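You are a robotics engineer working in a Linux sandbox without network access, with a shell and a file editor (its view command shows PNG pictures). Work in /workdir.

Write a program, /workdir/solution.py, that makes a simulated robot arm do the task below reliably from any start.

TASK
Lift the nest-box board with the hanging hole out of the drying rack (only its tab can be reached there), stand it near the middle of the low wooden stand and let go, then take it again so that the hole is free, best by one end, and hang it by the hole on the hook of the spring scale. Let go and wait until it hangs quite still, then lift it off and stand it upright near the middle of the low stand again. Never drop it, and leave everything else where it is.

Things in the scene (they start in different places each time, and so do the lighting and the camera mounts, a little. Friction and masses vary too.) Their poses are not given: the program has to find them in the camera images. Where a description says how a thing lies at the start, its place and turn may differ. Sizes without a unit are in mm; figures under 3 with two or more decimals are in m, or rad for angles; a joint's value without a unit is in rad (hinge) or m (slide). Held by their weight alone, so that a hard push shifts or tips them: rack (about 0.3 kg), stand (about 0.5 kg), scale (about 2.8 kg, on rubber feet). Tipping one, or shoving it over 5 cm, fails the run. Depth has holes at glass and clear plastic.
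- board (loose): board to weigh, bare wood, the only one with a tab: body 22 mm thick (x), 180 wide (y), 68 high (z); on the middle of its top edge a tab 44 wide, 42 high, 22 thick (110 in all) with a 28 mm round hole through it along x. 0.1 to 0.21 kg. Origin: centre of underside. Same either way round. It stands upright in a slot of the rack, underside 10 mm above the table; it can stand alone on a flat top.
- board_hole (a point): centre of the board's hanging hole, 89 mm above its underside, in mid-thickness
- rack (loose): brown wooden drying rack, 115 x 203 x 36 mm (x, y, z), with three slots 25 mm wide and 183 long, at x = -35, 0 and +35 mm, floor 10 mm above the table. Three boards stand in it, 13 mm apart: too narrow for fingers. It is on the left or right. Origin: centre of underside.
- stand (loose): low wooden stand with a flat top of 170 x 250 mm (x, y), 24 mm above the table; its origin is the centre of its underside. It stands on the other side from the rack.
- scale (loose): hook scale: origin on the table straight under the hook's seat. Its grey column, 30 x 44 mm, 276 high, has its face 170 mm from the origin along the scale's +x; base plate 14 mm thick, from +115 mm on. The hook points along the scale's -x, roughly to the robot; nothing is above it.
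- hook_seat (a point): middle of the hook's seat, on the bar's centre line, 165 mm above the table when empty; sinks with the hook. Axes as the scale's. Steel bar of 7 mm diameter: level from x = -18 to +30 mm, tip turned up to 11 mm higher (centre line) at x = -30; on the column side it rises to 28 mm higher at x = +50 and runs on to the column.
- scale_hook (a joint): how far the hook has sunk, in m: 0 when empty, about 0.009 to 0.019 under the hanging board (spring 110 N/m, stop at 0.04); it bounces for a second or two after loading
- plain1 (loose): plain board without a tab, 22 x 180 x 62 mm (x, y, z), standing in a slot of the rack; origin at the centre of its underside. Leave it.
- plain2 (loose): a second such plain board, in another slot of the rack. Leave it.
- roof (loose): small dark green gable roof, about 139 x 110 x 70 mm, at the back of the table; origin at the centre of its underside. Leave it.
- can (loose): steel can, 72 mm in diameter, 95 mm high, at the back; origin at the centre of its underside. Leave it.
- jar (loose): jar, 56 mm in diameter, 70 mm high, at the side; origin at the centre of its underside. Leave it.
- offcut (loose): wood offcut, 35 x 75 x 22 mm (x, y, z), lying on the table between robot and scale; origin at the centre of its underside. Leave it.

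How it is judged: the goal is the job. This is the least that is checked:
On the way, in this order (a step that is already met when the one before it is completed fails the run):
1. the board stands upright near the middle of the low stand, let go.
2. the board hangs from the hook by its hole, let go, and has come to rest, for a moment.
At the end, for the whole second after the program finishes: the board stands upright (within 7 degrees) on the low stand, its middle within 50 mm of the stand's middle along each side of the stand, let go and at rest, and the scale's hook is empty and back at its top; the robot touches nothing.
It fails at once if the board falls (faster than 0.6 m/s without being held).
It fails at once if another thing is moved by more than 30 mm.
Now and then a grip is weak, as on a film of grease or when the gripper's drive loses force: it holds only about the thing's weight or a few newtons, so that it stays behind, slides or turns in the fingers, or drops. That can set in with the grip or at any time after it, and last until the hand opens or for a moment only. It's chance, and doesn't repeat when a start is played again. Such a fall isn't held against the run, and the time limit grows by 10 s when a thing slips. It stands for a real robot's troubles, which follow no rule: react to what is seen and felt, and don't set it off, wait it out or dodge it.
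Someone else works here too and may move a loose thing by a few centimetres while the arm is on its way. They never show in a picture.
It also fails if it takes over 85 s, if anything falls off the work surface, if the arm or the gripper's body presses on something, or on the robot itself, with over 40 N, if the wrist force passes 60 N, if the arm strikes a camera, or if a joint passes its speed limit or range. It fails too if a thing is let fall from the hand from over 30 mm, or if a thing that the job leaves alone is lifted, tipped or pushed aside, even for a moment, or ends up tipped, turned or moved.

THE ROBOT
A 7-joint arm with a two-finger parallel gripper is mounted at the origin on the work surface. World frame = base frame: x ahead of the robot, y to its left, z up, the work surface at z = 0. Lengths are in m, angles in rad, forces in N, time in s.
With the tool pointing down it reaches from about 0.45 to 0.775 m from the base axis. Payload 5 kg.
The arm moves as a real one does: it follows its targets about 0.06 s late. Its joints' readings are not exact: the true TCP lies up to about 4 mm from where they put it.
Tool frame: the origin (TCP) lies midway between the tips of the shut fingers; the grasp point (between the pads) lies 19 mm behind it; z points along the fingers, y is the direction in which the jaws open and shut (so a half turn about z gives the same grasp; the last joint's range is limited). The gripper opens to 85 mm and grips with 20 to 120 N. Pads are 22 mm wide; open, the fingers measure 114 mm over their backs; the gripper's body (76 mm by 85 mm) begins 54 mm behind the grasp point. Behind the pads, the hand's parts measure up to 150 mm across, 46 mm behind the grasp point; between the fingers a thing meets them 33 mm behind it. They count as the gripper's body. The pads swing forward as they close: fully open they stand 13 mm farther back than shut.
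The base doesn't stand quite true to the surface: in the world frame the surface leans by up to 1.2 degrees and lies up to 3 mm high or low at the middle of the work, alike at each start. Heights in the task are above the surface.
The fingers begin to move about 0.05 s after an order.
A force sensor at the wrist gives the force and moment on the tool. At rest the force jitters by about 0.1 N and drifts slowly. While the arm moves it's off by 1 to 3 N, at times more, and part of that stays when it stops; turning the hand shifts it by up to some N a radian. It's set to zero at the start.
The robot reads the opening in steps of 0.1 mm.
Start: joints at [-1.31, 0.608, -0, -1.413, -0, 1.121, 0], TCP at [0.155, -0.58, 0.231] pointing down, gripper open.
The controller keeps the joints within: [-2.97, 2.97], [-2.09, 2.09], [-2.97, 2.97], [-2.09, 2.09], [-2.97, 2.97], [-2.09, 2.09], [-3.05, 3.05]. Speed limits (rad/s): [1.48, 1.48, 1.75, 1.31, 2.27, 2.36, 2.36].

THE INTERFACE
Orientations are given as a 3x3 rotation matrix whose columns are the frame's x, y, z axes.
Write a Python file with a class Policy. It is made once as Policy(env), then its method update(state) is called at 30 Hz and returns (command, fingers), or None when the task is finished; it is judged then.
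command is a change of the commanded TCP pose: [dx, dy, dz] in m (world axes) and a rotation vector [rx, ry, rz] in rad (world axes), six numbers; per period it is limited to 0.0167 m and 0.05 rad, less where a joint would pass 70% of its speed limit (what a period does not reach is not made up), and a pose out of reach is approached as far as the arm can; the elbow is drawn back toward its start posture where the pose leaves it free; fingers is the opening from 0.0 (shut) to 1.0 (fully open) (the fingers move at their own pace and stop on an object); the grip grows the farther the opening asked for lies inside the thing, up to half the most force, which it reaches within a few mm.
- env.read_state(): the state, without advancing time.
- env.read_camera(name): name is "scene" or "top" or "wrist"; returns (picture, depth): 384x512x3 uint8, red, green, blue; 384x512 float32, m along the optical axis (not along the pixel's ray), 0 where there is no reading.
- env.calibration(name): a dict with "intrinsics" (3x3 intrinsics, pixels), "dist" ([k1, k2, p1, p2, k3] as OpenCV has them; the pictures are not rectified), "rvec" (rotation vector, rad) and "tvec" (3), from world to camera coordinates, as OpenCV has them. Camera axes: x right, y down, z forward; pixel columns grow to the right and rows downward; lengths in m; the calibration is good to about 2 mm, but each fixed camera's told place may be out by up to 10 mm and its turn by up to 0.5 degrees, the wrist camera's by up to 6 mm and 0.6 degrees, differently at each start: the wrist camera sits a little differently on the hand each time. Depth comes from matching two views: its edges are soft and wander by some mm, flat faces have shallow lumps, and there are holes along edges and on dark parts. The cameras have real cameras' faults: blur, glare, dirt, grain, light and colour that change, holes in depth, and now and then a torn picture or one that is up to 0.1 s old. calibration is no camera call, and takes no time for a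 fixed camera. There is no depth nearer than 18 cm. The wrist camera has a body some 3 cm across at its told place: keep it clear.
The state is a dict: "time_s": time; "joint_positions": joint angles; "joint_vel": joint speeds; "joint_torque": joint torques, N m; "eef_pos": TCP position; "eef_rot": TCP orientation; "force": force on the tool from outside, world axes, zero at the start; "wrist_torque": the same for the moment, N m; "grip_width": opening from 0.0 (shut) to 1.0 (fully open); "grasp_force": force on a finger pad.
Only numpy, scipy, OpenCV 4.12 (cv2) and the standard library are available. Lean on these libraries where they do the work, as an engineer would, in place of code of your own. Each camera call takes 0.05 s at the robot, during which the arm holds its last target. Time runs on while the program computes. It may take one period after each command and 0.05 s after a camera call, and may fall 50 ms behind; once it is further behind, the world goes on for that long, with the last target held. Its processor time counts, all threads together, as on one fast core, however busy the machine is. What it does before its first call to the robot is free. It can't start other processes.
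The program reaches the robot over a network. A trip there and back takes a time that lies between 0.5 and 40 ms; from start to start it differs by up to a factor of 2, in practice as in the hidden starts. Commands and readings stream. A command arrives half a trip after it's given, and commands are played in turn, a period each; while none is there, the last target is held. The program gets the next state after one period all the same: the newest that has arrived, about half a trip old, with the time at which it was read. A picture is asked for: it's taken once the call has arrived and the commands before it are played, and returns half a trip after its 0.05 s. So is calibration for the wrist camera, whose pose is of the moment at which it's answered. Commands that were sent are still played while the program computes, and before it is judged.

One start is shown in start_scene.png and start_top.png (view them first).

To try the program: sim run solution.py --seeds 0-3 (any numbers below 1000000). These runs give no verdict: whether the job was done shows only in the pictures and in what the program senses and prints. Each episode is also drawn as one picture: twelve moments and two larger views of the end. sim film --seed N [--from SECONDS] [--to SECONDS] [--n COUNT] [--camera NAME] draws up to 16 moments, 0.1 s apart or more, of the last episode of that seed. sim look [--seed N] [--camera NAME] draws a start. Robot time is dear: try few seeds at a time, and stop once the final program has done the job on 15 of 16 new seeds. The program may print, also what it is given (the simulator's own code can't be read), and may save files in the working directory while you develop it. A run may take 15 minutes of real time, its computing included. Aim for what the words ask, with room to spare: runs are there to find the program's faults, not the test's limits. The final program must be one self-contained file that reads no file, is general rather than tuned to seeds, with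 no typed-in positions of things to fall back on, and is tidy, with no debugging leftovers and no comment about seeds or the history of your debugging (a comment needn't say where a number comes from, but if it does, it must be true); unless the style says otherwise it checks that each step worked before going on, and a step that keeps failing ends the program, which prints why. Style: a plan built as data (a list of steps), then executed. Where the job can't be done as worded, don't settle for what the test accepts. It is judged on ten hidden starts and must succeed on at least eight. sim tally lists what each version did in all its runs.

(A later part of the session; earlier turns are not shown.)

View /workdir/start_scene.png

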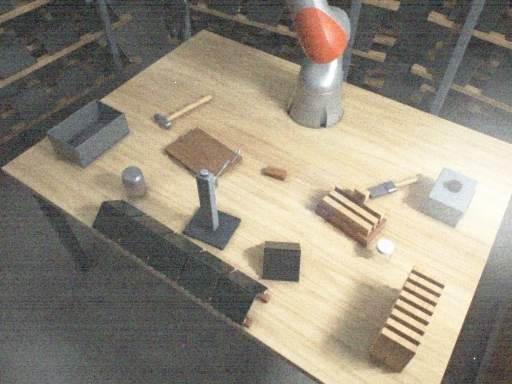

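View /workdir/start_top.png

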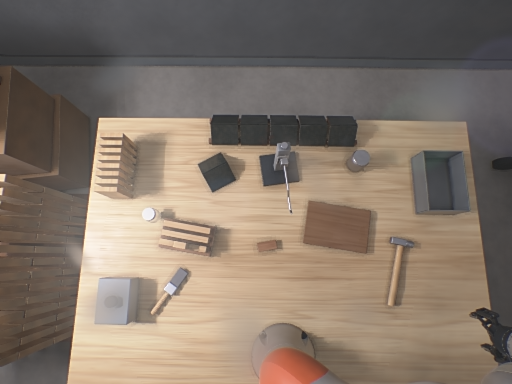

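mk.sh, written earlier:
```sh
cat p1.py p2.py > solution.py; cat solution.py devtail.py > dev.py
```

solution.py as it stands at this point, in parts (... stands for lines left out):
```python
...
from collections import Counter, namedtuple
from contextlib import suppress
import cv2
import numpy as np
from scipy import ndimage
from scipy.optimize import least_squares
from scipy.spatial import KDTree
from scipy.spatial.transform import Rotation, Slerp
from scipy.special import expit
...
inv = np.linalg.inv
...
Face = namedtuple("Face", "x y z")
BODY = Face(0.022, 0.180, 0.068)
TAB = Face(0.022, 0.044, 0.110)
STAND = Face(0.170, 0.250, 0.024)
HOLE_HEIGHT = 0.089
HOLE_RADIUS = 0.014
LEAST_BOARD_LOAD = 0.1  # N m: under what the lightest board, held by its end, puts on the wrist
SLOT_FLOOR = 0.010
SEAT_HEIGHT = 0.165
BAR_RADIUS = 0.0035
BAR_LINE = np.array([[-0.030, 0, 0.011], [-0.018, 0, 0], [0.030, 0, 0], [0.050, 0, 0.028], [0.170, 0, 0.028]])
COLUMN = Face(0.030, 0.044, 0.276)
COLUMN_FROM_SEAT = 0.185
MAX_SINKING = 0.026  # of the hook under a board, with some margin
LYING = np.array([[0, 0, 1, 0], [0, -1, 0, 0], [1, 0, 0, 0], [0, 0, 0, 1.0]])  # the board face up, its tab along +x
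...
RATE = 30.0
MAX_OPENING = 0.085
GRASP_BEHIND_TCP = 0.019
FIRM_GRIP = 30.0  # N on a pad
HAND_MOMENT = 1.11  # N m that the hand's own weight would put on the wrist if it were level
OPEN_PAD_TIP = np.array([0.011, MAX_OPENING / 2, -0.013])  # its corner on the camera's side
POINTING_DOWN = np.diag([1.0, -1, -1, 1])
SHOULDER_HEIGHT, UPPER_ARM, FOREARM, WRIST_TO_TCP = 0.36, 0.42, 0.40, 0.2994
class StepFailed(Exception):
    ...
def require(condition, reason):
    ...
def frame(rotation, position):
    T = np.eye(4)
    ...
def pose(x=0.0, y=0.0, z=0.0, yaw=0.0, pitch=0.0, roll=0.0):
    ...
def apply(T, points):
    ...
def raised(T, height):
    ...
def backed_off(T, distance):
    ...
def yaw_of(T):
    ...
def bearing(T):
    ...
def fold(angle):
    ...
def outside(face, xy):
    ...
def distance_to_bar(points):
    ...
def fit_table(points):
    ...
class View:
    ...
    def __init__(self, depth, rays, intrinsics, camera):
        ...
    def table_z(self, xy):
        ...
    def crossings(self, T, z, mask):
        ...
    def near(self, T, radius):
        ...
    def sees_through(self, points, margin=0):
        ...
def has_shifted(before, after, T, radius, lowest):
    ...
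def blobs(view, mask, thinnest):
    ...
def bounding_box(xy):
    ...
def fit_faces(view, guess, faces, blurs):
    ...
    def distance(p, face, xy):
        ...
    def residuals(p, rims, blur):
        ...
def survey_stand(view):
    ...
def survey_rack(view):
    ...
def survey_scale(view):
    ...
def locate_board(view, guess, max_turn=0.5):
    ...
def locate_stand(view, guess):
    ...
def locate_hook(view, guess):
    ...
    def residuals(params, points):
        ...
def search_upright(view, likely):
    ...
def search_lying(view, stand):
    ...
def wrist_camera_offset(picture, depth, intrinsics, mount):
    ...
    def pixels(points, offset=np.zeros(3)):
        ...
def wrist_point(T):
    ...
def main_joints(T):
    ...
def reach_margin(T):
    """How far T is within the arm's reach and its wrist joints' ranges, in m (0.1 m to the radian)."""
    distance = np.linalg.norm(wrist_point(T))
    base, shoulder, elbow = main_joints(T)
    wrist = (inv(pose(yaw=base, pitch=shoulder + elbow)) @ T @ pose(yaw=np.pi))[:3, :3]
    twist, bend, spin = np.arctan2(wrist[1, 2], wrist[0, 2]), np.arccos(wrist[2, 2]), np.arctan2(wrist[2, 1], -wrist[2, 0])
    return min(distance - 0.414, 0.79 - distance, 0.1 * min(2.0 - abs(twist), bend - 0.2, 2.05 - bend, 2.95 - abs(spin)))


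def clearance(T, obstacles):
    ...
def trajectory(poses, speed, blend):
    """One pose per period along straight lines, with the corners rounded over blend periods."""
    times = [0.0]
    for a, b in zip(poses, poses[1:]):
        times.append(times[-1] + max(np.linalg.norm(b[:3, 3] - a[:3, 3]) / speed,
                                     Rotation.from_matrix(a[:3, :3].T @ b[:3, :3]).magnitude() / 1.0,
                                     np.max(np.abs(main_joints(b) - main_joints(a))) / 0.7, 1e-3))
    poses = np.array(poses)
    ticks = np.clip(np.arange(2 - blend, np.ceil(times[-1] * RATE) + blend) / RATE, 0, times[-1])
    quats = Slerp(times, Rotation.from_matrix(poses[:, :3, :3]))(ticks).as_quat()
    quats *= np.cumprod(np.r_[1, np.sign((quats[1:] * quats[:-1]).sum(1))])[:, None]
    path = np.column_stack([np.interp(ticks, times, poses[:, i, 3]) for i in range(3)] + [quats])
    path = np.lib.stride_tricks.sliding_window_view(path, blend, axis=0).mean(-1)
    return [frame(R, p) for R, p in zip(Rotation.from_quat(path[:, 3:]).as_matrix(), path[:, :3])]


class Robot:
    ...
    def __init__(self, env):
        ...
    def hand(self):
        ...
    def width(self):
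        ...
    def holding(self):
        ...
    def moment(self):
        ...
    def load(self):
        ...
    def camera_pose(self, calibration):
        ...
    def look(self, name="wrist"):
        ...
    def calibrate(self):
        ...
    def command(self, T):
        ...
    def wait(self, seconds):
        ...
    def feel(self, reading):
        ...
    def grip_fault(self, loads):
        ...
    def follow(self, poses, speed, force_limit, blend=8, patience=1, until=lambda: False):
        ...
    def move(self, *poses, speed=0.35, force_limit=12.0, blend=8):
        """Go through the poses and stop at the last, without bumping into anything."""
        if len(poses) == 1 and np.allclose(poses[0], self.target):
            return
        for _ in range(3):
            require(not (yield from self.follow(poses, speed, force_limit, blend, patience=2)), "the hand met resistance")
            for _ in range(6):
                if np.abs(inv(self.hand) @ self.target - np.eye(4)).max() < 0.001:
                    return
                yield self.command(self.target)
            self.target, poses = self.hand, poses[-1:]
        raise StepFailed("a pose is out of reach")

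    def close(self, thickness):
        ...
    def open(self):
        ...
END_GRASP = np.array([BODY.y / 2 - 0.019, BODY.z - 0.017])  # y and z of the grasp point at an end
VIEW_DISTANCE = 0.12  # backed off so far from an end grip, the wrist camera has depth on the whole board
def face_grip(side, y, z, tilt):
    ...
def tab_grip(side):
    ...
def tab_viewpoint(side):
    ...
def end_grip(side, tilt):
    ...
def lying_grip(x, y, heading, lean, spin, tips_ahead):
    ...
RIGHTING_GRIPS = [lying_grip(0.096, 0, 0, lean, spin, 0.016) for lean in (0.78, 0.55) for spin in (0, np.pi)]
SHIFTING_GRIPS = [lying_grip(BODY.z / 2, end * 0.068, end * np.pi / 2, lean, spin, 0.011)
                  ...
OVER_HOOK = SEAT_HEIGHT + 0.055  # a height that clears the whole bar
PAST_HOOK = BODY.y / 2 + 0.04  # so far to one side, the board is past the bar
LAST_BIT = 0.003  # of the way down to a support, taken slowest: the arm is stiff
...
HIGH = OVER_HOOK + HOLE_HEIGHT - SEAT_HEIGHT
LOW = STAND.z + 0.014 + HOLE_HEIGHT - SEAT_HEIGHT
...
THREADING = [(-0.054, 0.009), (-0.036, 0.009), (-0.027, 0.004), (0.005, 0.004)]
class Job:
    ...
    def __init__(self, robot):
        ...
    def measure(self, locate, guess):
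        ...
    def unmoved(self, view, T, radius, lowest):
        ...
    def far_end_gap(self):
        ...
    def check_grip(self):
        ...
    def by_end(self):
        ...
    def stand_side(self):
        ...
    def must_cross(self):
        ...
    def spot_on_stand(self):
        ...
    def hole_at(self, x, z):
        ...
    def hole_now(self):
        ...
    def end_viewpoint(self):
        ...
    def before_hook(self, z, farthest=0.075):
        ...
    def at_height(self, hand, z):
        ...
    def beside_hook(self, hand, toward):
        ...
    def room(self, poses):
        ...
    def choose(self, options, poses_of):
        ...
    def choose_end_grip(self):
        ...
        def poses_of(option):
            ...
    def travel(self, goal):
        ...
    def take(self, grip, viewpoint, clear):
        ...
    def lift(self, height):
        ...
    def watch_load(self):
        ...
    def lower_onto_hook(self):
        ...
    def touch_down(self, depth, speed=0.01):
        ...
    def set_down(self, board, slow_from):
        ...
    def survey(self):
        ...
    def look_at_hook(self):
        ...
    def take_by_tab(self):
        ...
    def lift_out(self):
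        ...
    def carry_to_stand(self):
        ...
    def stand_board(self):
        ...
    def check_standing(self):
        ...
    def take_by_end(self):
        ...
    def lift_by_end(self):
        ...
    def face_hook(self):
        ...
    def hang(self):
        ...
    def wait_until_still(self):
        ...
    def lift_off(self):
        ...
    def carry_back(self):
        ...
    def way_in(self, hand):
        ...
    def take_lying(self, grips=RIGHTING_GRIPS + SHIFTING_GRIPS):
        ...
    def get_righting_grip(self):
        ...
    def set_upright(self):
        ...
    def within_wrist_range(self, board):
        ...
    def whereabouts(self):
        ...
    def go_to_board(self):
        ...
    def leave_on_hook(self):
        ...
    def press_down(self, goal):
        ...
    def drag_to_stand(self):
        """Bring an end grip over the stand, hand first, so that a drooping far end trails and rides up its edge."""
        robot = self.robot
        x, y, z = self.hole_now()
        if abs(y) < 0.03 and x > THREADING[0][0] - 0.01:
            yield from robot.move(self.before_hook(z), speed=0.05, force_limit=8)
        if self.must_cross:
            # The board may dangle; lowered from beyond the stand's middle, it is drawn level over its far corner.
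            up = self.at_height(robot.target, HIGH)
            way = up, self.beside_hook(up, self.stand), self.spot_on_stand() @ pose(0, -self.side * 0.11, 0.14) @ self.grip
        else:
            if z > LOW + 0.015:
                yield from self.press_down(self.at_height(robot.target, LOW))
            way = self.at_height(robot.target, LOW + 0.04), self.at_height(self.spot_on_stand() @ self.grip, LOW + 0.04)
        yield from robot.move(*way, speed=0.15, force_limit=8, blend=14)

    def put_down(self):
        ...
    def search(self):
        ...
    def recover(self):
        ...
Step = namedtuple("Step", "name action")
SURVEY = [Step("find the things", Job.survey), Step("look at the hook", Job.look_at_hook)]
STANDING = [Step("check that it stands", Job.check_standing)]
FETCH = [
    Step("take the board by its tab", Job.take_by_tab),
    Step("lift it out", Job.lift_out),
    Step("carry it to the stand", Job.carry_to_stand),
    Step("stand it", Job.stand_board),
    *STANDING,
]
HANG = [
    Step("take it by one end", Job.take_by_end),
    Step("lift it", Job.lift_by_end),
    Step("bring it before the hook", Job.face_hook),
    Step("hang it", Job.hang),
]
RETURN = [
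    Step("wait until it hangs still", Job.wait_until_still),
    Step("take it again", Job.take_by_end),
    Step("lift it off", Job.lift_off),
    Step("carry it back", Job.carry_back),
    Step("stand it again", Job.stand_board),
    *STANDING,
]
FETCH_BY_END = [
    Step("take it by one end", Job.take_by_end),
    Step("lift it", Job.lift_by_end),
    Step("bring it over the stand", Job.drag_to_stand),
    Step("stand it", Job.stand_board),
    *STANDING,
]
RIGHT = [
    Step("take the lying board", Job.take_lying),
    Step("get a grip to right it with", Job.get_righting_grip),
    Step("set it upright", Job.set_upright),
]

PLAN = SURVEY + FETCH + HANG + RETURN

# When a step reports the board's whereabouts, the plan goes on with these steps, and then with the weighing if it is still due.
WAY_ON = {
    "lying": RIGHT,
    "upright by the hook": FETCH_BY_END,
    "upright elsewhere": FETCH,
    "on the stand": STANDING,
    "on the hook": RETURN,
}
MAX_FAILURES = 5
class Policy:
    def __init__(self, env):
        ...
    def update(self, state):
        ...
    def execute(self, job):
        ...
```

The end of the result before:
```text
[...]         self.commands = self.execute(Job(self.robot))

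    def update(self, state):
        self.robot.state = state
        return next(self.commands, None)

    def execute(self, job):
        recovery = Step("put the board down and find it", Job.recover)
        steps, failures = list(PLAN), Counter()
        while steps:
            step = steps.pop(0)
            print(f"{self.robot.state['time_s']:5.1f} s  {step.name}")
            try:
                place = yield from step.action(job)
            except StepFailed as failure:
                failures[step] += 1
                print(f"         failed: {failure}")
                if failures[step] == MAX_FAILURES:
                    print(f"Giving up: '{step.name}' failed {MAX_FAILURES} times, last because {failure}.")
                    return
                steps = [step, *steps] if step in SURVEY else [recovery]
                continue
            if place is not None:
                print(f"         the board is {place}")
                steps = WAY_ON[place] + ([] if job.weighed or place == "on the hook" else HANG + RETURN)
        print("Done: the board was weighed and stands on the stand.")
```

```bash
cd /workdir && sed -n 295,545p p2.py
```

```bash
cd /workdir && sed -n 1,90p p1.py; sim tally | tail -30
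```

```text
        return self.robot.look().sees_through(apply(self.robot.hand @ inv(self.grip), line)).mean() * np.ptp(y)

    def check_grip(self):
        require(any(self.far_end_gap() < self.first_gap + 0.005 for _ in range(2)), "the board slipped in the fingers")

    # -- places and ways

    @property
    def by_end(self):
        """Whether the grip is an end grip on the upright board."""
        return abs(self.grip[0, 1]) > 0.9 and abs(self.grip[1, 3]) > TAB.y / 2

    @property
    def stand_side(self):
        return np.sign((inv(self.seat) @ self.stand)[1, 3])

    @property
    def must_cross(self):
        """Whether the hand has to pass over the hook between the stand and its place beside the hook."""
        return self.side != self.stand_side

    def spot_on_stand(self):
        """The board's pose on the middle of the stand, turned to face the robot as far as the stand allows."""
        turn = np.clip(bearing(self.stand) - yaw_of(self.stand), -0.6, 0.6)
        return self.stand @ pose(z=STAND.z, yaw=turn)

    def hole_at(self, x, z):
        """The board's pose with the hole's centre at (x, z) in the seat's frame."""
        return self.seat @ pose(x, 0, z - HOLE_HEIGHT)

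    def hole_now(self):
        """Where the held board's hole is in the seat's frame, unless it has slipped."""
        return apply(inv(self.seat) @ self.robot.target @ inv(self.grip), [0, 0, HOLE_HEIGHT])

    def end_viewpoint(self):
        return backed_off(self.board @ end_grip(self.side, self.tilt), VIEW_DISTANCE)

    def before_hook(self, z, farthest=0.075):
        """TCP pose of the end grip with the hole at height z, as far before the seat as the arm reaches."""
        grip = end_grip(self.side, self.tilt)
        poses = [self.hole_at(x, z) @ grip for x in np.linspace(-farthest, THREADING[0][0], 8)]
        return next((T for T in poses if reach_margin(T) > 0.008), poses[-1])

    def at_height(self, hand, z):
        """A TCP pose raised or lowered until the held board's hole is at height z over the seat."""
        return raised(hand, z - apply(inv(self.seat) @ hand @ inv(self.grip), [0, 0, HOLE_HEIGHT])[2])

    def beside_hook(self, hand, toward):
        """A TCP pose moved sideways, to the side of the pose toward, until the held board is past the hook."""
        y, wanted = ((inv(self.seat) @ T)[1, 3] for T in (hand @ inv(self.grip), toward))
        return pose(*self.seat[:3, 1] * np.sign(wanted) * max(0, PAST_HOOK - y * np.sign(wanted))) @ hand

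    def room(self, poses):
        """The least margin, in reach or in clearance, of the TCP poses."""
        return min(min(reach_margin(T), clearance(T, self.obstacles)) for T in poses)

    def choose(self, options, poses_of):
        """The first option whose TCP poses leave room to spare, or else the one that leaves the most."""
        best, most = None, -0.005
        for option in options:
            room = self.room(poses_of(option))
            if room > 0.015:
                return option
            if room > most:
                best, most = option, room
        require(best is not None, "the hand cannot get at the board")
        return best

    def choose_end_grip(self):
        """Lean the hand away from the scale, unless the hook is then out of reach."""
        def poses_of(option):
            on_stand = self.spot_on_stand() @ end_grip(*option)
            return on_stand, backed_off(on_stand, VIEW_DISTANCE), self.hole_at(*THREADING[0]) @ end_grip(*option)

        tilts = (0.52, 0.65, 0.35, 0.78)
        side = self.stand_side
        if all(self.room(poses_of((side, tilt))) < 0.006 for tilt in tilts):
            side = -side
        self.side, self.tilt = self.choose([(side, tilt) for tilt in tilts], poses_of)

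    def travel(self, goal):
        """Go to goal on an arc about the base; near the scale it is above the hook and short of the column."""
        ends = np.array([self.robot.target, goal])
        radii, heights, angles = np.hypot(*ends[:, :2, 3].T), ends[:, 2, 3], [bearing(T) for T in ends]
        height = heights.max()
        sides = apply(inv(self.seat), ends[:, :3, 3])[:, 1]
        if sides.min() < PAST_HOOK and sides.max() > -PAST_HOOK:
            radii[:] = min(0.48, np.hypot(*apply(self.seat, [COLUMN_FROM_SEAT, 0, 0])[:2]) - 0.16)
            height = max(height, OVER_HOOK + HOLE_HEIGHT - GRASP_BEHIND_TCP)
        # Half way the hand points down, spun to between its two ends: so the last joint stays within its range.
        first, last = (pose(yaw=-angle) @ T for angle, T in zip(angles, ends))
        spin = np.mean([np.arctan2(T[0, 1], -T[1, 1]) for T in (first, last)])
        turns = Slerp([0, 0.5, 1], Rotation.from_matrix([T[:3, :3] for T in (first, pose(yaw=spin) @ POINTING_DOWN, last)]))
        arc = [pose(yaw=np.interp(k, [0, 1], angles)) @ frame(turns(k).as_matrix(), (np.interp(k, [0, 1], radii), 0, height))
               for k in np.linspace(0.25, 0.75, 5)]
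        above = [raised(T, max(0, height - 0.04 - T[2, 3])) for T in ends]
        yield from self.robot.move(above[0], *arc, above[1], goal)

    # -- taking and setting down

    def take(self, grip, viewpoint, clear):
        """From viewpoint (TCP in the board's frame), close in on the upright board and grip it.

        That it has not been moved is checked with the fingertips just clear of it, and again before they close.
        """
        robot = self.robot
        for _ in range(3):
            self.board, view = self.measure(locate_board, self.board)
            for distance, speed in ((clear, 0.2), (0, 0.08)):
                yield from robot.move(backed_off(self.board @ grip, distance), speed=speed, force_limit=6)
                if not self.unmoved(view, self.board, 0.13, self.board[2, 3] + 0.02):
                    break
            else:
                break
            print("         the board was moved: looking again")
            yield from robot.move(backed_off(self.board @ grip, 0.07), self.board @ viewpoint, speed=0.2)
        else:
            raise StepFailed("the board keeps moving")
        self.grip = grip
        yield from robot.close(BODY.x)
        self.first_gap = min(self.far_end_gap() for _ in range(2))
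        require(self.first_gap < 0.008, "the board is not in the fingers as planned")

    def lift(self, height):
        """Lift the board just gripped; the force with which the closing fingers pressed it down is no resistance."""
        pressed = np.linalg.norm(self.robot.state["force"] - self.robot.empty_force)
        yield from self.robot.move(raised(self.robot.target, height), speed=0.06, force_limit=8 + pressed)

    def watch_load(self):
        """Check that the whole board weighs on its end grip, and have the motions from here on watch that."""
        load = yield from self.robot.feel(lambda: self.robot.load)
        require(load > LEAST_BOARD_LOAD, "the hand does not feel the board's weight")
        self.check_grip()
        self.robot.least_load = 0.45 * load

    def lower_onto_hook(self):
        """Lower the hand until the spring carries the board; returns whether it does."""
        robot = self.robot
        robot.least_load = None
        x, _, z = self.hole_now()
        lowest = BAR_RADIUS - HOLE_RADIUS - MAX_SINKING
        yield from robot.follow([raised(robot.target, lowest - z)], 0.03, 6.0, blend=4, until=lambda: robot.load < 0.045)
        self.board = self.hole_at(x, np.clip(self.hole_now()[2], lowest + 0.008, lowest + 0.018))
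        return (yield from robot.feel(lambda: robot.load)) < 0.08

    def touch_down(self, depth, speed=0.01):
        """Lower the hand slowly, by depth at most; returns whether the board touched."""
        return (yield from self.robot.follow([raised(self.robot.target, -depth)], speed, 3.0, blend=3))

    def set_down(self, board, slow_from):
        """Lower the held board to its pose, feeling for the support over the last slow_from, and let go.

        A weak grip gives way before the force rises; the board is down all the same.
        """
        robot = self.robot
        goal = board @ self.grip
        over = raised(goal, max(slow_from, robot.target[2, 3] - goal[2, 3] - 0.01))
        robot.least_load = None
        yield from robot.move(over, raised(goal, slow_from), speed=0.08, force_limit=6)
        robot.least_grip = None
        if slow_from > LAST_BIT:
            yield from self.touch_down(slow_from - LAST_BIT)
        yield from self.touch_down((robot.target - goal)[2, 3] + 0.008, 0.006)
        require(robot.holding, "the board came out of the fingers")
        self.board = board
        yield from robot.open()

    # -- steps of the plan

    def survey(self):
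        self.robot.calibrate()
        view = self.robot.look("top")
        self.stand, self.board, self.seat = survey_stand(view), survey_rack(view), survey_scale(view)
        tall = view.points[view.valid & (view.height > 0.035) & (view.height < 0.3) & (view.points[..., 0] > 0.25)]
        bar = np.concatenate([np.linspace(a, b, 8) for a, b in zip(BAR_LINE, BAR_LINE[1:])])
        self.obstacles = KDTree(np.r_[tall[::3], apply(self.seat, bar)])
        self.choose_end_grip()
        yield from self.robot.wait(0.1)

    def look_at_hook(self):
        """Locate the hook with the hand turned as it will be for the board, so that the camera's errors cancel."""
        for _ in range(2):
            choice = self.side, self.tilt
            yield from self.travel(self.before_hook(HIGH))
            self.seat, self.scale_view = self.measure(locate_hook, self.seat)
            self.choose_end_grip()
            if choice == (self.side, self.tilt):
                break

    def take_by_tab(self):
        viewpoint = self.board @ tab_viewpoint(self.side)
        near = np.abs(viewpoint - self.robot.target).max() < 0.08
        yield from self.robot.move(viewpoint) if near else self.travel(viewpoint)
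        yield from self.take(tab_grip(self.side), tab_viewpoint(self.side), 0.038)

    def lift_out(self):
        robot = self.robot
        yield from self.lift(0.02)
        robot.least_grip = 0  # from here on the stand is the nearest safe place, even with a weak grip
        yield from robot.move(raised(robot.target, 0.06), speed=0.15, force_limit=8)

    def carry_to_stand(self):
        yield from self.travel(raised(self.spot_on_stand() @ self.grip, 0.05))

    def stand_board(self):
        """A board held by the tab may have slid down unseen, so it is lowered slowly for longer."""
        if self.by_end:
            self.check_grip()
        self.stand, _ = self.measure(locate_stand, self.stand)
        yield from self.set_down(self.spot_on_stand(), LAST_BIT if self.by_end else 0.03)
        yield from self.robot.move(backed_off(self.robot.target, 0.06), self.end_viewpoint(), speed=0.2)

    def check_standing(self):
        yield from self.robot.move(self.end_viewpoint())
        self.board, _ = self.measure(locate_board, self.board)
        self.stand, _ = self.measure(locate_stand, self.stand)
        require(self.whereabouts() == "on the stand", "the board does not stand near the stand's middle")

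    def take_by_end(self):
        yield from self.robot.move(self.end_viewpoint())
        grip = end_grip(self.side, self.tilt)
        yield from self.take(grip, backed_off(grip, VIEW_DISTANCE), 0.04)

    def lift_by_end(self):
        yield from self.lift(0.014)
        yield from self.watch_load()

    def face_hook(self):
        """Bring the hole before the hook's tip, checking on the way that the scale is where it was seen."""
        robot = self.robot
        from_above = self.must_cross
        for _ in range(3):
            if from_above:
                yield from robot.move(self.at_height(robot.target, HIGH), self.before_hook(HIGH), speed=0.25, blend=14)
                self.seat, self.scale_view = self.measure(locate_hook, self.seat)
            level, entry = self.before_hook(THREADING[0][1]), self.hole_at(*THREADING[0]) @ self.grip
            ways = ([self.before_hook(HIGH), level], [entry]) if from_above else ([self.before_hook(LOW)], [level, entry])
            for way in ways:
                yield from robot.move(*way, speed=0.18, force_limit=6, blend=14)
                self.check_grip()
                if not self.unmoved(self.scale_view, self.seat @ pose(COLUMN_FROM_SEAT), 0.1, 0.008):
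                    break
            else:
                return
            print("         the scale was moved: looking again")
            yield from robot.move(self.before_hook(self.hole_now()[2], farthest=0.11), speed=0.1, force_limit=6)
            from_above = True
        raise StepFailed("the scale keeps moving")

    def hang(self):
        robot = self.robot
```

```text
"""Weigh a nest-box board: rack -> stand -> hook of the spring scale -> stand.

The job is the list PLAN at the end of this file. Each step is a generator that
yields one command per period, checks its own result and raises StepFailed if it
is wrong. After a failure the board is put down and looked for, and WAY_ON says
which steps lead on from where it is.

Poses are 4x4 matrices in the table frame: the world frame, levelled to the table.
"""
from collections import Counter, namedtuple
from contextlib import suppress

import cv2
import numpy as np
from scipy import ndimage
from scipy.optimize import least_squares
from scipy.spatial import KDTree
from scipy.spatial.transform import Rotation, Slerp
from scipy.special import expit

cv2.setNumThreads(1)
inv = np.linalg.inv

# The things (m). A face is a level rectangle: its size along x and y, and its height.
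Face = namedtuple("Face", "x y z")
BODY = Face(0.022, 0.180, 0.068)
TAB = Face(0.022, 0.044, 0.110)
STAND = Face(0.170, 0.250, 0.024)
HOLE_HEIGHT = 0.089
HOLE_RADIUS = 0.014
LEAST_BOARD_LOAD = 0.1  # N m: under what the lightest board, held by its end, puts on the wrist
SLOT_FLOOR = 0.010
SEAT_HEIGHT = 0.165
BAR_RADIUS = 0.0035
BAR_LINE = np.array([[-0.030, 0, 0.011], [-0.018, 0, 0], [0.030, 0, 0], [0.050, 0, 0.028], [0.170, 0, 0.028]])
COLUMN = Face(0.030, 0.044, 0.276)
COLUMN_FROM_SEAT = 0.185
MAX_SINKING = 0.026  # of the hook under a board, with some margin
LYING = np.array([[0, 0, 1, 0], [0, -1, 0, 0], [1, 0, 0, 0], [0, 0, 0, 1.0]])  # the board face up, its tab along +x

# The robot.
RATE = 30.0
MAX_OPENING = 0.085
GRASP_BEHIND_TCP = 0.019
FIRM_GRIP = 30.0  # N on a pad
HAND_MOMENT = 1.11  # N m that the hand's own weight would put on the wrist if it were level
OPEN_PAD_TIP = np.array([0.011, MAX_OPENING / 2, -0.013])  # its corner on the camera's side
POINTING_DOWN = np.diag([1.0, -1, -1, 1])
SHOULDER_HEIGHT, UPPER_ARM, FOREARM, WRIST_TO_TCP = 0.36, 0.42, 0.40, 0.2994


class StepFailed(Exception):
    """A step did not work; the message says why."""


def require(condition, reason):
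    if not condition:
        raise StepFailed(reason)


# ---------------------------------------------------------------- geometry

def frame(rotation, position):
    T = np.eye(4)
    T[:3, :3], T[:3, 3] = rotation, position
    return T


def pose(x=0.0, y=0.0, z=0.0, yaw=0.0, pitch=0.0, roll=0.0):
    return frame(Rotation.from_euler("ZYX", [yaw, pitch, roll]).as_matrix(), (x, y, z))


def apply(T, points):
    return np.asarray(points) @ T[:3, :3].T + T[:3, 3]


def raised(T, height):
    return pose(z=height) @ T


def backed_off(T, distance):
    """A TCP pose drawn back along the fingers."""
    return T @ pose(z=-distance)


def yaw_of(T):
    return np.arctan2(T[1, 0], T[0, 0])


def bearing(T):
versions 1-11: 25 runs
version 12, dev.py: 1 runs, on seeds 10; peak wrist force 19 N, highest fall 0 mm, largest shift of a thing to be left alone 0 mm
version 13, dev_11.py: 1 runs, on seeds 11; peak wrist force 24 N, highest fall 0 mm, largest shift of a thing to be left alone 0 mm
version 14, dev_12.py: 1 runs, on seeds 12; peak wrist force 12 N, highest fall 0 mm, largest shift of a thing to be left alone 0 mm
version 15, dev.py: 6 runs, on seeds 10-11,13-16; peak wrist force 12 N, highest fall 0 mm, largest shift of a thing to be left alone 0 mm
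version 16, dev_17.py: 1 runs, on seeds 17; peak wrist force 52 N, highest fall 0 mm, largest shift of a thing to be left alone 0 mm
version 17, dev_18.py: 1 runs, on seeds 18; peak wrist force 13 N, highest fall 6 mm, largest shift of a thing to be left alone 0 mm
version 18, dev_19.py: 1 runs, on seeds 19; peak wrist force 6 N, highest fall 0 mm, largest shift of a thing to be left alone 1 mm
version 19, dev_17.py: 1 runs, on seeds 17; peak wrist force 17 N, highest fall 0 mm, largest shift of a thing to be left alone 0 mm
version 20, dev_19.py: 1 runs, on seeds 19; peak wrist force 10 N, highest fall 0 mm, largest shift of a thing to be left alone 0 mm
version 21, dev_9.py: 1 runs, on seeds 9; peak wrist force 32 N, highest fall 0 mm, largest shift of a thing to be left alone 0 mm
version 22, dev_14.py: 1 runs, on seeds 14; peak wrist force 23 N, highest fall 10 mm, largest shift of a thing to be left alone 23 mm
version 23, dev_15.py: 1 runs, on seeds 15; peak wrist force 31 N, highest fall 139 mm, largest shift of a thing to be left alone 0 mm
The program as it stands hasn't run.
```

```bash
cd /workdir && python3 - <<'E'
import re
s=open('p2.py').read(); p=open('p1.py').read()
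def rep(a,b):
    global s
    assert s.count(a)==1,a
    s=s.replace(a,b)
rep("""    twist, bend, spin = np.arctan2(wrist[1, 2], wrist[0, 2]), np.arccos(wrist[2, 2]), np.arctan2(wrist[2, 1], -wrist[2, 0])
    return min(distance - 0.414, 0.79 - distance, 0.1 * min(2.0 - abs(twist), bend - 0.2, 2.05 - bend, 2.95 - abs(spin)))
""","""    twist, spin = np.arctan2(wrist[1, 2], wrist[0, 2]), np.arctan2(wrist[2, 1], -wrist[2, 0])
    bend = np.arccos(wrist[2, 2])
    joint_margin = min(2.0 - abs(twist), bend - 0.2, 2.05 - bend, 2.95 - abs(spin))
    return min(distance - 0.414, 0.79 - distance, 0.1 * joint_margin)
""")
rep(".magnitude() / 1.0,",".magnitude() / TURN_RATE,")
rep("main_joints(a))) / 0.7, 1e-3","main_joints(a))) / JOINT_RATE, 1e-3")
rep("""            require(not (yield from self.follow(poses, speed, force_limit, blend, patience=2)), "the hand met resistance")
""","""            stopped = yield from self.follow(poses, speed, force_limit, blend, patience=2)
            require(not stopped, "the hand met resistance")
""")
rep("""        turns = Slerp([0, 0.5, 1], Rotation.from_matrix([T[:3, :3] for T in (first, pose(yaw=spin) @ POINTING_DOWN, last)]))
        arc = [pose(yaw=np.interp(k, [0, 1], angles)) @ frame(turns(k).as_matrix(), (np.interp(k, [0, 1], radii), 0, height))
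""","""        middle = pose(yaw=spin) @ POINTING_DOWN
        turns = Slerp([0, 0.5, 1], Rotation.from_matrix([T[:3, :3] for T in (first, middle, last)]))
        arc = [pose(yaw=np.interp(k, [0, 1], angles))
               @ frame(turns(k).as_matrix(), (np.interp(k, [0, 1], radii), 0, height))
""")
rep("""        yield from robot.follow([raised(robot.target, lowest - z)], 0.03, 6.0, blend=4, until=lambda: robot.load < 0.045)
""","""        goal = raised(robot.target, lowest - z)
        yield from robot.follow([goal], 0.03, 6.0, blend=4, until=lambda: robot.load < 0.045)
""")
rep("""            ways = ([self.before_hook(HIGH), level], [entry]) if from_above else ([self.before_hook(LOW)], [level, entry])
            for way in ways:
""","""            high, low = self.before_hook(HIGH), self.before_hook(LOW)
            for way in ([high, level], [entry]) if from_above else ([low], [level, entry]):
""")
rep("""            way = up, self.beside_hook(up, self.stand), self.spot_on_stand() @ pose(0, -self.side * 0.11, 0.14) @ self.grip
""","""            beyond = self.spot_on_stand() @ pose(0, -self.side * 0.11, 0.14) @ self.grip
            way = up, self.beside_hook(up, self.stand), beyond
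""")
rep("""# When a step reports the board's whereabouts, the plan goes on with these steps, and then with the weighing if it is still due.
""","""# When a step reports the board's whereabouts, the plan goes on with these steps,
# and then with the weighing if that is still due.
""")
rep("""        \"\"\"Lower the hand slowly, by depth at most; returns whether the board touched.\"\"\"
        return (yield from self.robot.follow([raised(self.robot.target, -depth)], speed, 3.0, blend=3))
""","""        \"\"\"Lower the hand slowly until the board touches, by depth at most.\"\"\"
        yield from self.robot.follow([raised(self.robot.target, -depth)], speed, 3.0, blend=3)
""")
p=p.replace("RATE = 30.0\n","RATE = 30.0\nTURN_RATE, JOINT_RATE = 1.0, 0.7  # rad/s: the most that a motion asks of the hand and of the arm's main joints\n",1)
open('p2.py','w').write(s); open('p1.py','w').write(p)
E
sh mk.sh; awk 'length>120' solution.py; python3 -m pyflakes solution.py 2>&1 | head; time sim run solution.py --seeds 20-23
```

```text
seed 20: ran (51.88 s, 0.97 s of it while the program computed)
  peaks (forces smoothed over 0.04 s; joint_speed as a share of its limit): {'wrist_N': 13.1, 'joint_speed': 0.68}; upsets: ['stand was moved 26 mm at 14.0 s']
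  printed:
      0.0 s  find the things
      0.6 s  look at the hook
      4.1 s  take the board by its tab
     10.1 s  lift it out
     11.9 s  carry it to the stand
     14.7 s  stand it
     21.5 s  check that it stands
     21.5 s  take it by one end
     25.7 s  lift it
     26.8 s  bring it before the hook
     29.6 s  hang it
     34.4 s  wait until it hangs still
             the board hangs still; the hook has sunk 18 mm
     36.9 s  take it again
     40.9 s  lift it off
     44.6 s  carry it back
     46.5 s  stand it again
     49.9 s  check that it stands
    Done: the board was weighed and stands on the stand.
seed 21: ran (53.34 s, 0.88 s of it while the program computed)
  peaks (forces smoothed over 0.04 s; joint_speed as a share of its limit): {'wrist_N': 22.92, 'joint_speed': 0.69}
  printed:
      0.0 s  find the things
      0.7 s  look at the hook
      3.9 s  take the board by its tab
      9.9 s  lift it out
     11.8 s  carry it to the stand
     14.6 s  stand it
     21.6 s  check that it stands
     21.6 s  take it by one end
     26.0 s  lift it
     27.7 s  bring it before the hook
     30.7 s  hang it
     35.4 s  wait until it hangs still
             the board hangs still; the hook has sunk 15 mm
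     38.1 s  take it again
     42.2 s  lift it off
     46.0 s  carry it back
     48.0 s  stand it again
     51.4 s  check that it stands
    Done: the board was weighed and stands on the stand.
seed 22: ran (52.26 s, 0.89 s of it while the program computed)
  peaks (forces smoothed over 0.04 s; joint_speed as a share of its limit): {'wrist_N': 11.56, 'joint_speed': 0.69}
  printed:
      0.0 s  find the things
      0.7 s  look at the hook
      3.8 s  take the board by its tab
      9.1 s  lift it out
     11.0 s  carry it to the stand
     13.5 s  stand it
     20.1 s  check that it stands
     20.1 s  take it by one end
     24.4 s  lift it
     25.6 s  bring it before the hook
     29.4 s  hang it
     34.0 s  wait until it hangs still
             the board hangs still; the hook has sunk 10 mm
     36.3 s  take it again
     40.4 s  lift it off
     44.1 s  carry it back
     47.0 s  stand it again
     50.3 s  check that it stands
    Done: the board was weighed and stands on the stand.
seed 23: ran (52.18 s, 1.07 s of it while the program computed)
  peaks (forces smoothed over 0.04 s; joint_speed as a share of its limit): {'wrist_N': 6.85, 'joint_speed': 0.69}; upsets: ['stand was moved 27 mm at 13.9 s']
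  printed:
      0.0 s  find the things
      0.6 s  look at the hook
      4.6 s  take the board by its tab
     10.0 s  lift it out
     11.9 s  carry it to the stand
     14.6 s  stand it
     21.5 s  check that it stands
     21.5 s  take it by one end
     25.6 s  lift it
     26.7 s  bring it before the hook
     29.8 s  hang it
     34.5 s  wait until it hangs still
             the board hangs still; the hook has sunk 17 mm
     36.9 s  take it again
     40.9 s  lift it off
     44.6 s  carry it back
     46.8 s  stand it again
     50.2 s  check that it stands
    Done: the board was weighed and stands on the stand.
seed 20 drawn, picture: /workdir/pics/film_46_20.png
seed 21 drawn, picture: /workdir/pics/film_46_21.png
seed 22 drawn, picture: /workdir/pics/film_46_22.png
seed 23 drawn, picture: /workdir/pics/film_46_23.png
4 run

real	1m22.255s
user	0m0.034s
sys	0m0.009s
```

View /workdir/pics/film_46_20.png

View /workdir/pics/film_46_21.png

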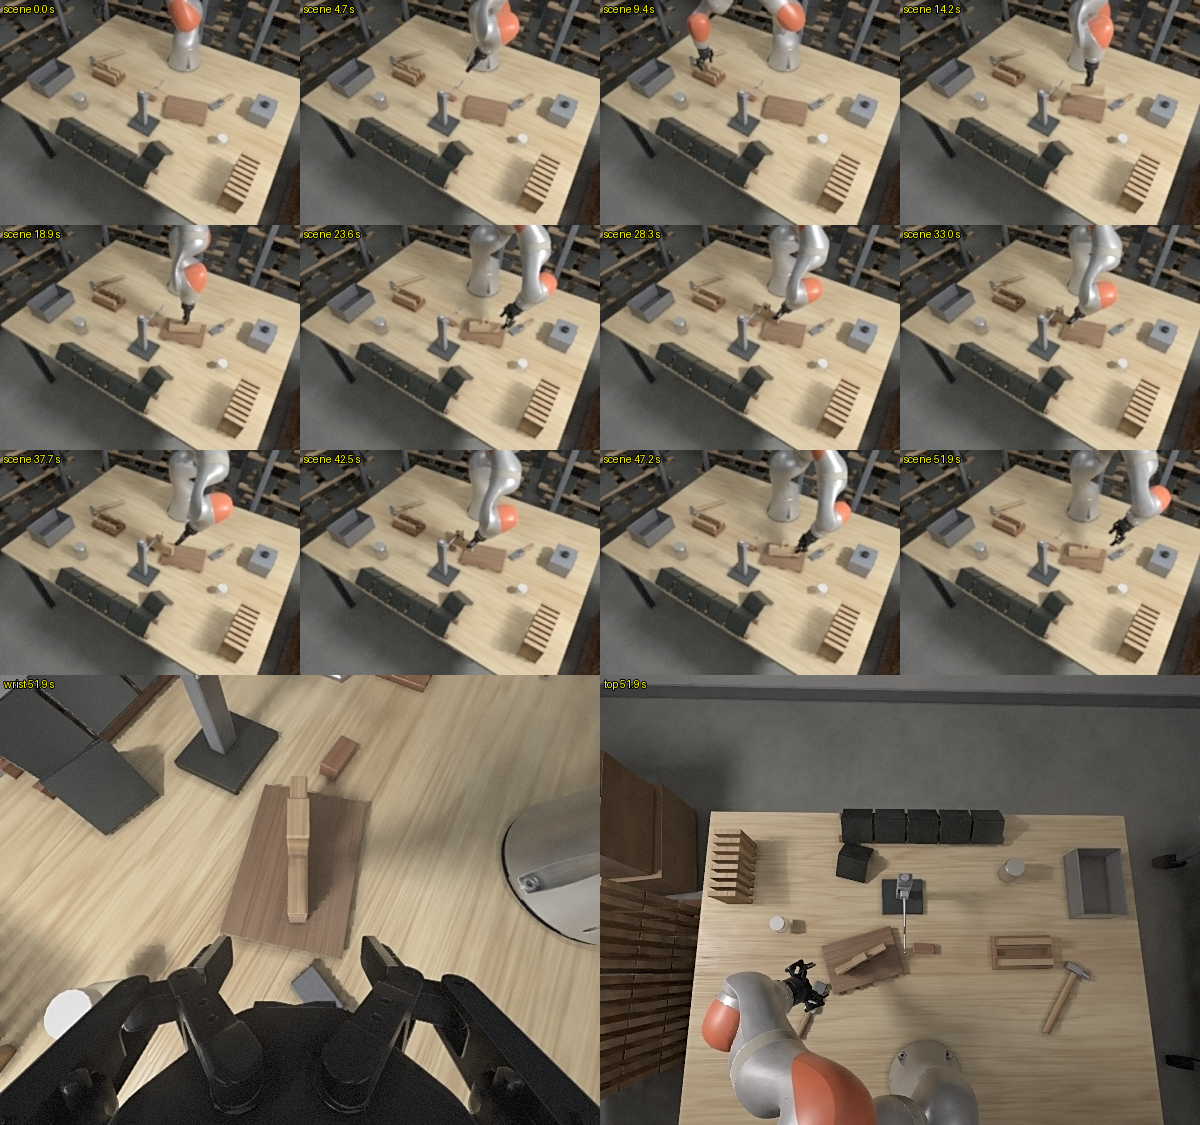

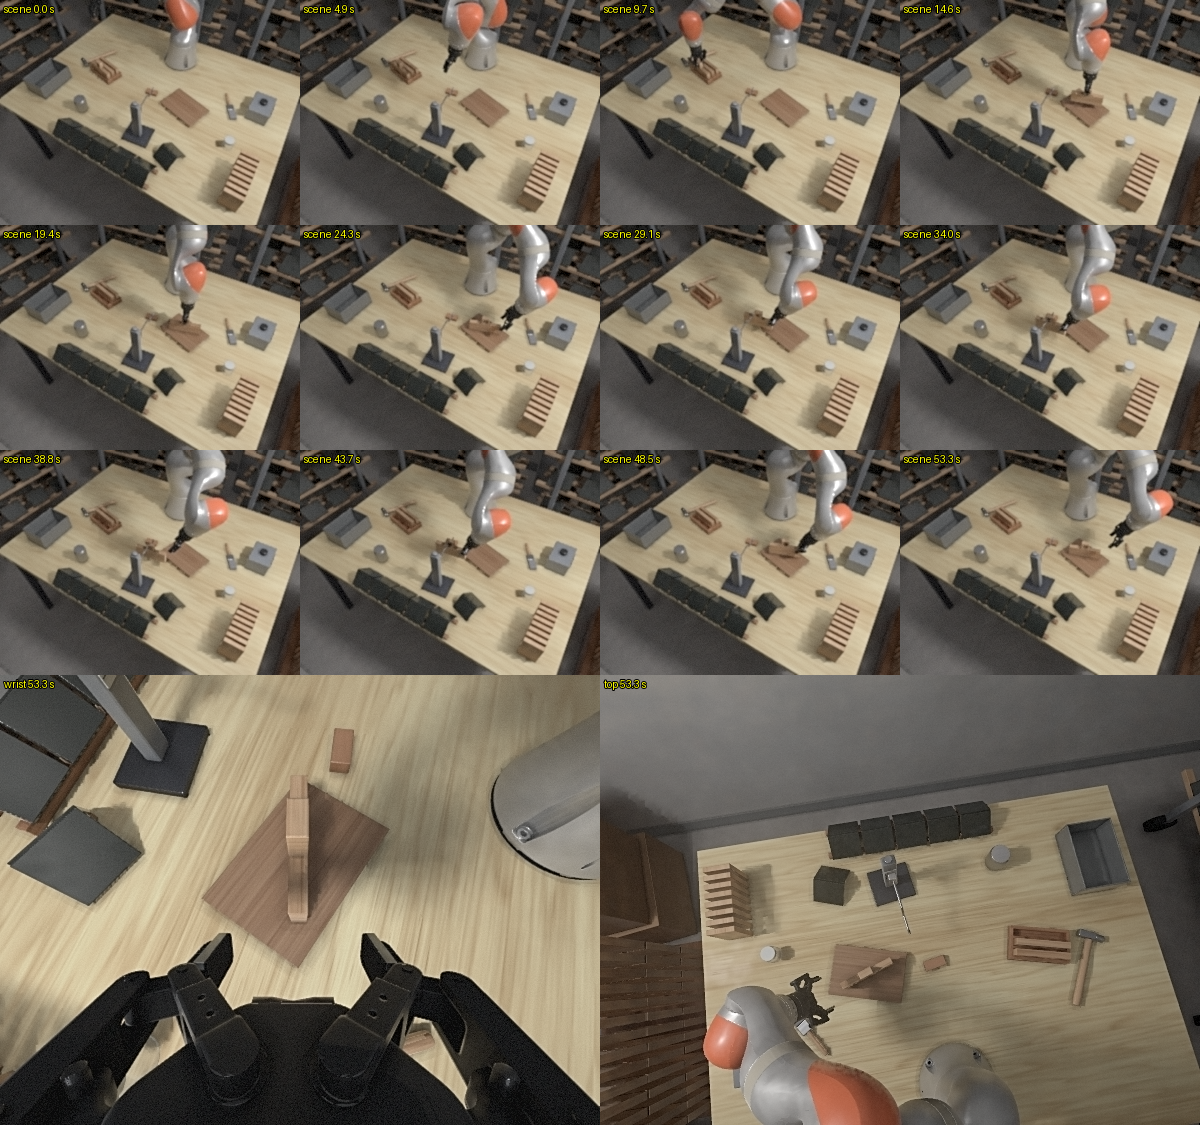

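```bash
cd /workdir && sim run solution.py --seeds 24-29 | tee r24.txt | grep -v -E "^ +[0-9.]+ s  (find|look at|lift it out|carry it to|check|lift it$)"
```

```text
seed 24: ran (71.08 s, 0.78 s of it while the program computed)
  peaks (forces smoothed over 0.04 s; joint_speed as a share of its limit): {'wrist_N': 11.27, 'joint_speed': 0.7}; upsets: ['stand was moved 35 mm at 14.1 s']
  printed:
      3.8 s  take the board by its tab
     14.7 s  stand it
     22.4 s  take it by one end
     27.8 s  bring it before the hook
     31.4 s  hang it
     36.1 s  wait until it hangs still
             failed: the board is not on the hook
     38.4 s  put the board down and find it
             the board is on the hook
     44.9 s  wait until it hangs still
             failed: the board is not on the hook
     46.3 s  put the board down and find it
             the board is on the hook
     52.7 s  wait until it hangs still
             failed: the board is not on the hook
     54.1 s  put the board down and find it
             the board is on the hook
     60.6 s  wait until it hangs still
             failed: the board is not on the hook
     61.9 s  put the board down and find it
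             the board is on the hook
     68.4 s  wait until it hangs still
             failed: the board is not on the hook
    Giving up: 'wait until it hangs still' failed 5 times, last because the board is not on the hook.
seed 25: ran (71.37 s, 1.19 s of it while the program computed)
  peaks (forces smoothed over 0.04 s; joint_speed as a share of its limit): {'wrist_N': 6.92, 'joint_speed': 0.69}
  printed:
      4.4 s  take the board by its tab
             failed: the grip went weak
     10.3 s  put the board down and find it
             the board is upright elsewhere
     12.2 s  take the board by its tab
     20.5 s  stand it
     27.1 s  take it by one end
     32.5 s  bring it before the hook
     35.7 s  hang it
     40.2 s  wait until it hangs still
             the board hangs still; the hook has sunk 8 mm
     42.6 s  take it again
     46.6 s  lift it off
             failed: the grip went weak
     49.2 s  put the board down and find it
             the board is on the hook
     53.3 s  wait until it hangs still
             the board hangs still; the hook has sunk 8 mm
     56.6 s  take it again
     60.4 s  lift it off
     63.9 s  carry it back
     66.2 s  stand it again
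    Done: the board was weighed and stands on the stand.
seed 26: ran (58.58 s, 1.38 s of it while the program computed)
  peaks (forces smoothed over 0.04 s; joint_speed as a share of its limit): {'wrist_N': 10.15, 'joint_speed': 0.68}
  printed:
      4.1 s  take the board by its tab
     13.9 s  stand it
     20.5 s  take it by one end
             failed: the grip went weak
     25.0 s  put the board down and find it
             the board is on the stand
     27.3 s  take it by one end
     32.7 s  bring it before the hook
     36.3 s  hang it
     40.7 s  wait until it hangs still
             the board hangs still; the hook has sunk 9 mm
     43.0 s  take it again
     47.0 s  lift it off
     50.5 s  carry it back
     53.2 s  stand it again
    Done: the board was weighed and stands on the stand.
seed 27: ran (53.13 s, 0.88 s of it while the program computed)
  peaks (forces smoothed over 0.04 s; joint_speed as a share of its limit): {'wrist_N': 9.7, 'joint_speed': 0.66}; upsets: ['stand was moved 32 mm at 12.9 s']
  printed:
      3.8 s  take the board by its tab
     13.7 s  stand it
     20.7 s  take it by one end
     26.1 s  bring it before the hook
     30.0 s  hang it
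     34.6 s  wait until it hangs still
             the board hangs still; the hook has sunk 13 mm
     37.2 s  take it again
     41.2 s  lift it off
     44.9 s  carry it back
     47.8 s  stand it again
    Done: the board was weighed and stands on the stand.
seed 28: ran (52.34 s, 1.14 s of it while the program computed)
  peaks (forces smoothed over 0.04 s; joint_speed as a share of its limit): {'wrist_N': 4.49, 'joint_speed': 0.69}
  printed:
      3.4 s  take the board by its tab
     13.9 s  stand it
     20.6 s  take it by one end
     26.0 s  bring it before the hook
     29.6 s  hang it
     34.2 s  wait until it hangs still
             the board hangs still; the hook has sunk 13 mm
     36.7 s  take it again
     40.8 s  lift it off
     44.4 s  carry it back
     47.1 s  stand it again
    Done: the board was weighed and stands on the stand.
seed 29: ran (52.89 s, 1.12 s of it while the program computed)
  peaks (forces smoothed over 0.04 s; joint_speed as a share of its limit): {'wrist_N': 9.18, 'joint_speed': 0.61}
  printed:
      4.0 s  take the board by its tab
     14.2 s  stand it
     20.8 s  take it by one end
     26.3 s  bring it before the hook
     29.8 s  hang it
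     34.5 s  wait until it hangs still
             the board hangs still; the hook has sunk 13 mm
     36.9 s  take it again
     41.0 s  lift it off
     44.7 s  carry it back
     47.3 s  stand it again
    Done: the board was weighed and stands on the stand.
seed 24 drawn, picture: /workdir/pics/film_52_24.png
seed 25 drawn, picture: /workdir/pics/film_52_25.png
seed 26 drawn, picture: /workdir/pics/film_52_26.png
seed 27 drawn, picture: /workdir/pics/film_52_27.png
seed 28 drawn, picture: /workdir/pics/film_52_28.png
seed 29 drawn, picture: /workdir/pics/film_52_29.png
6 run
```

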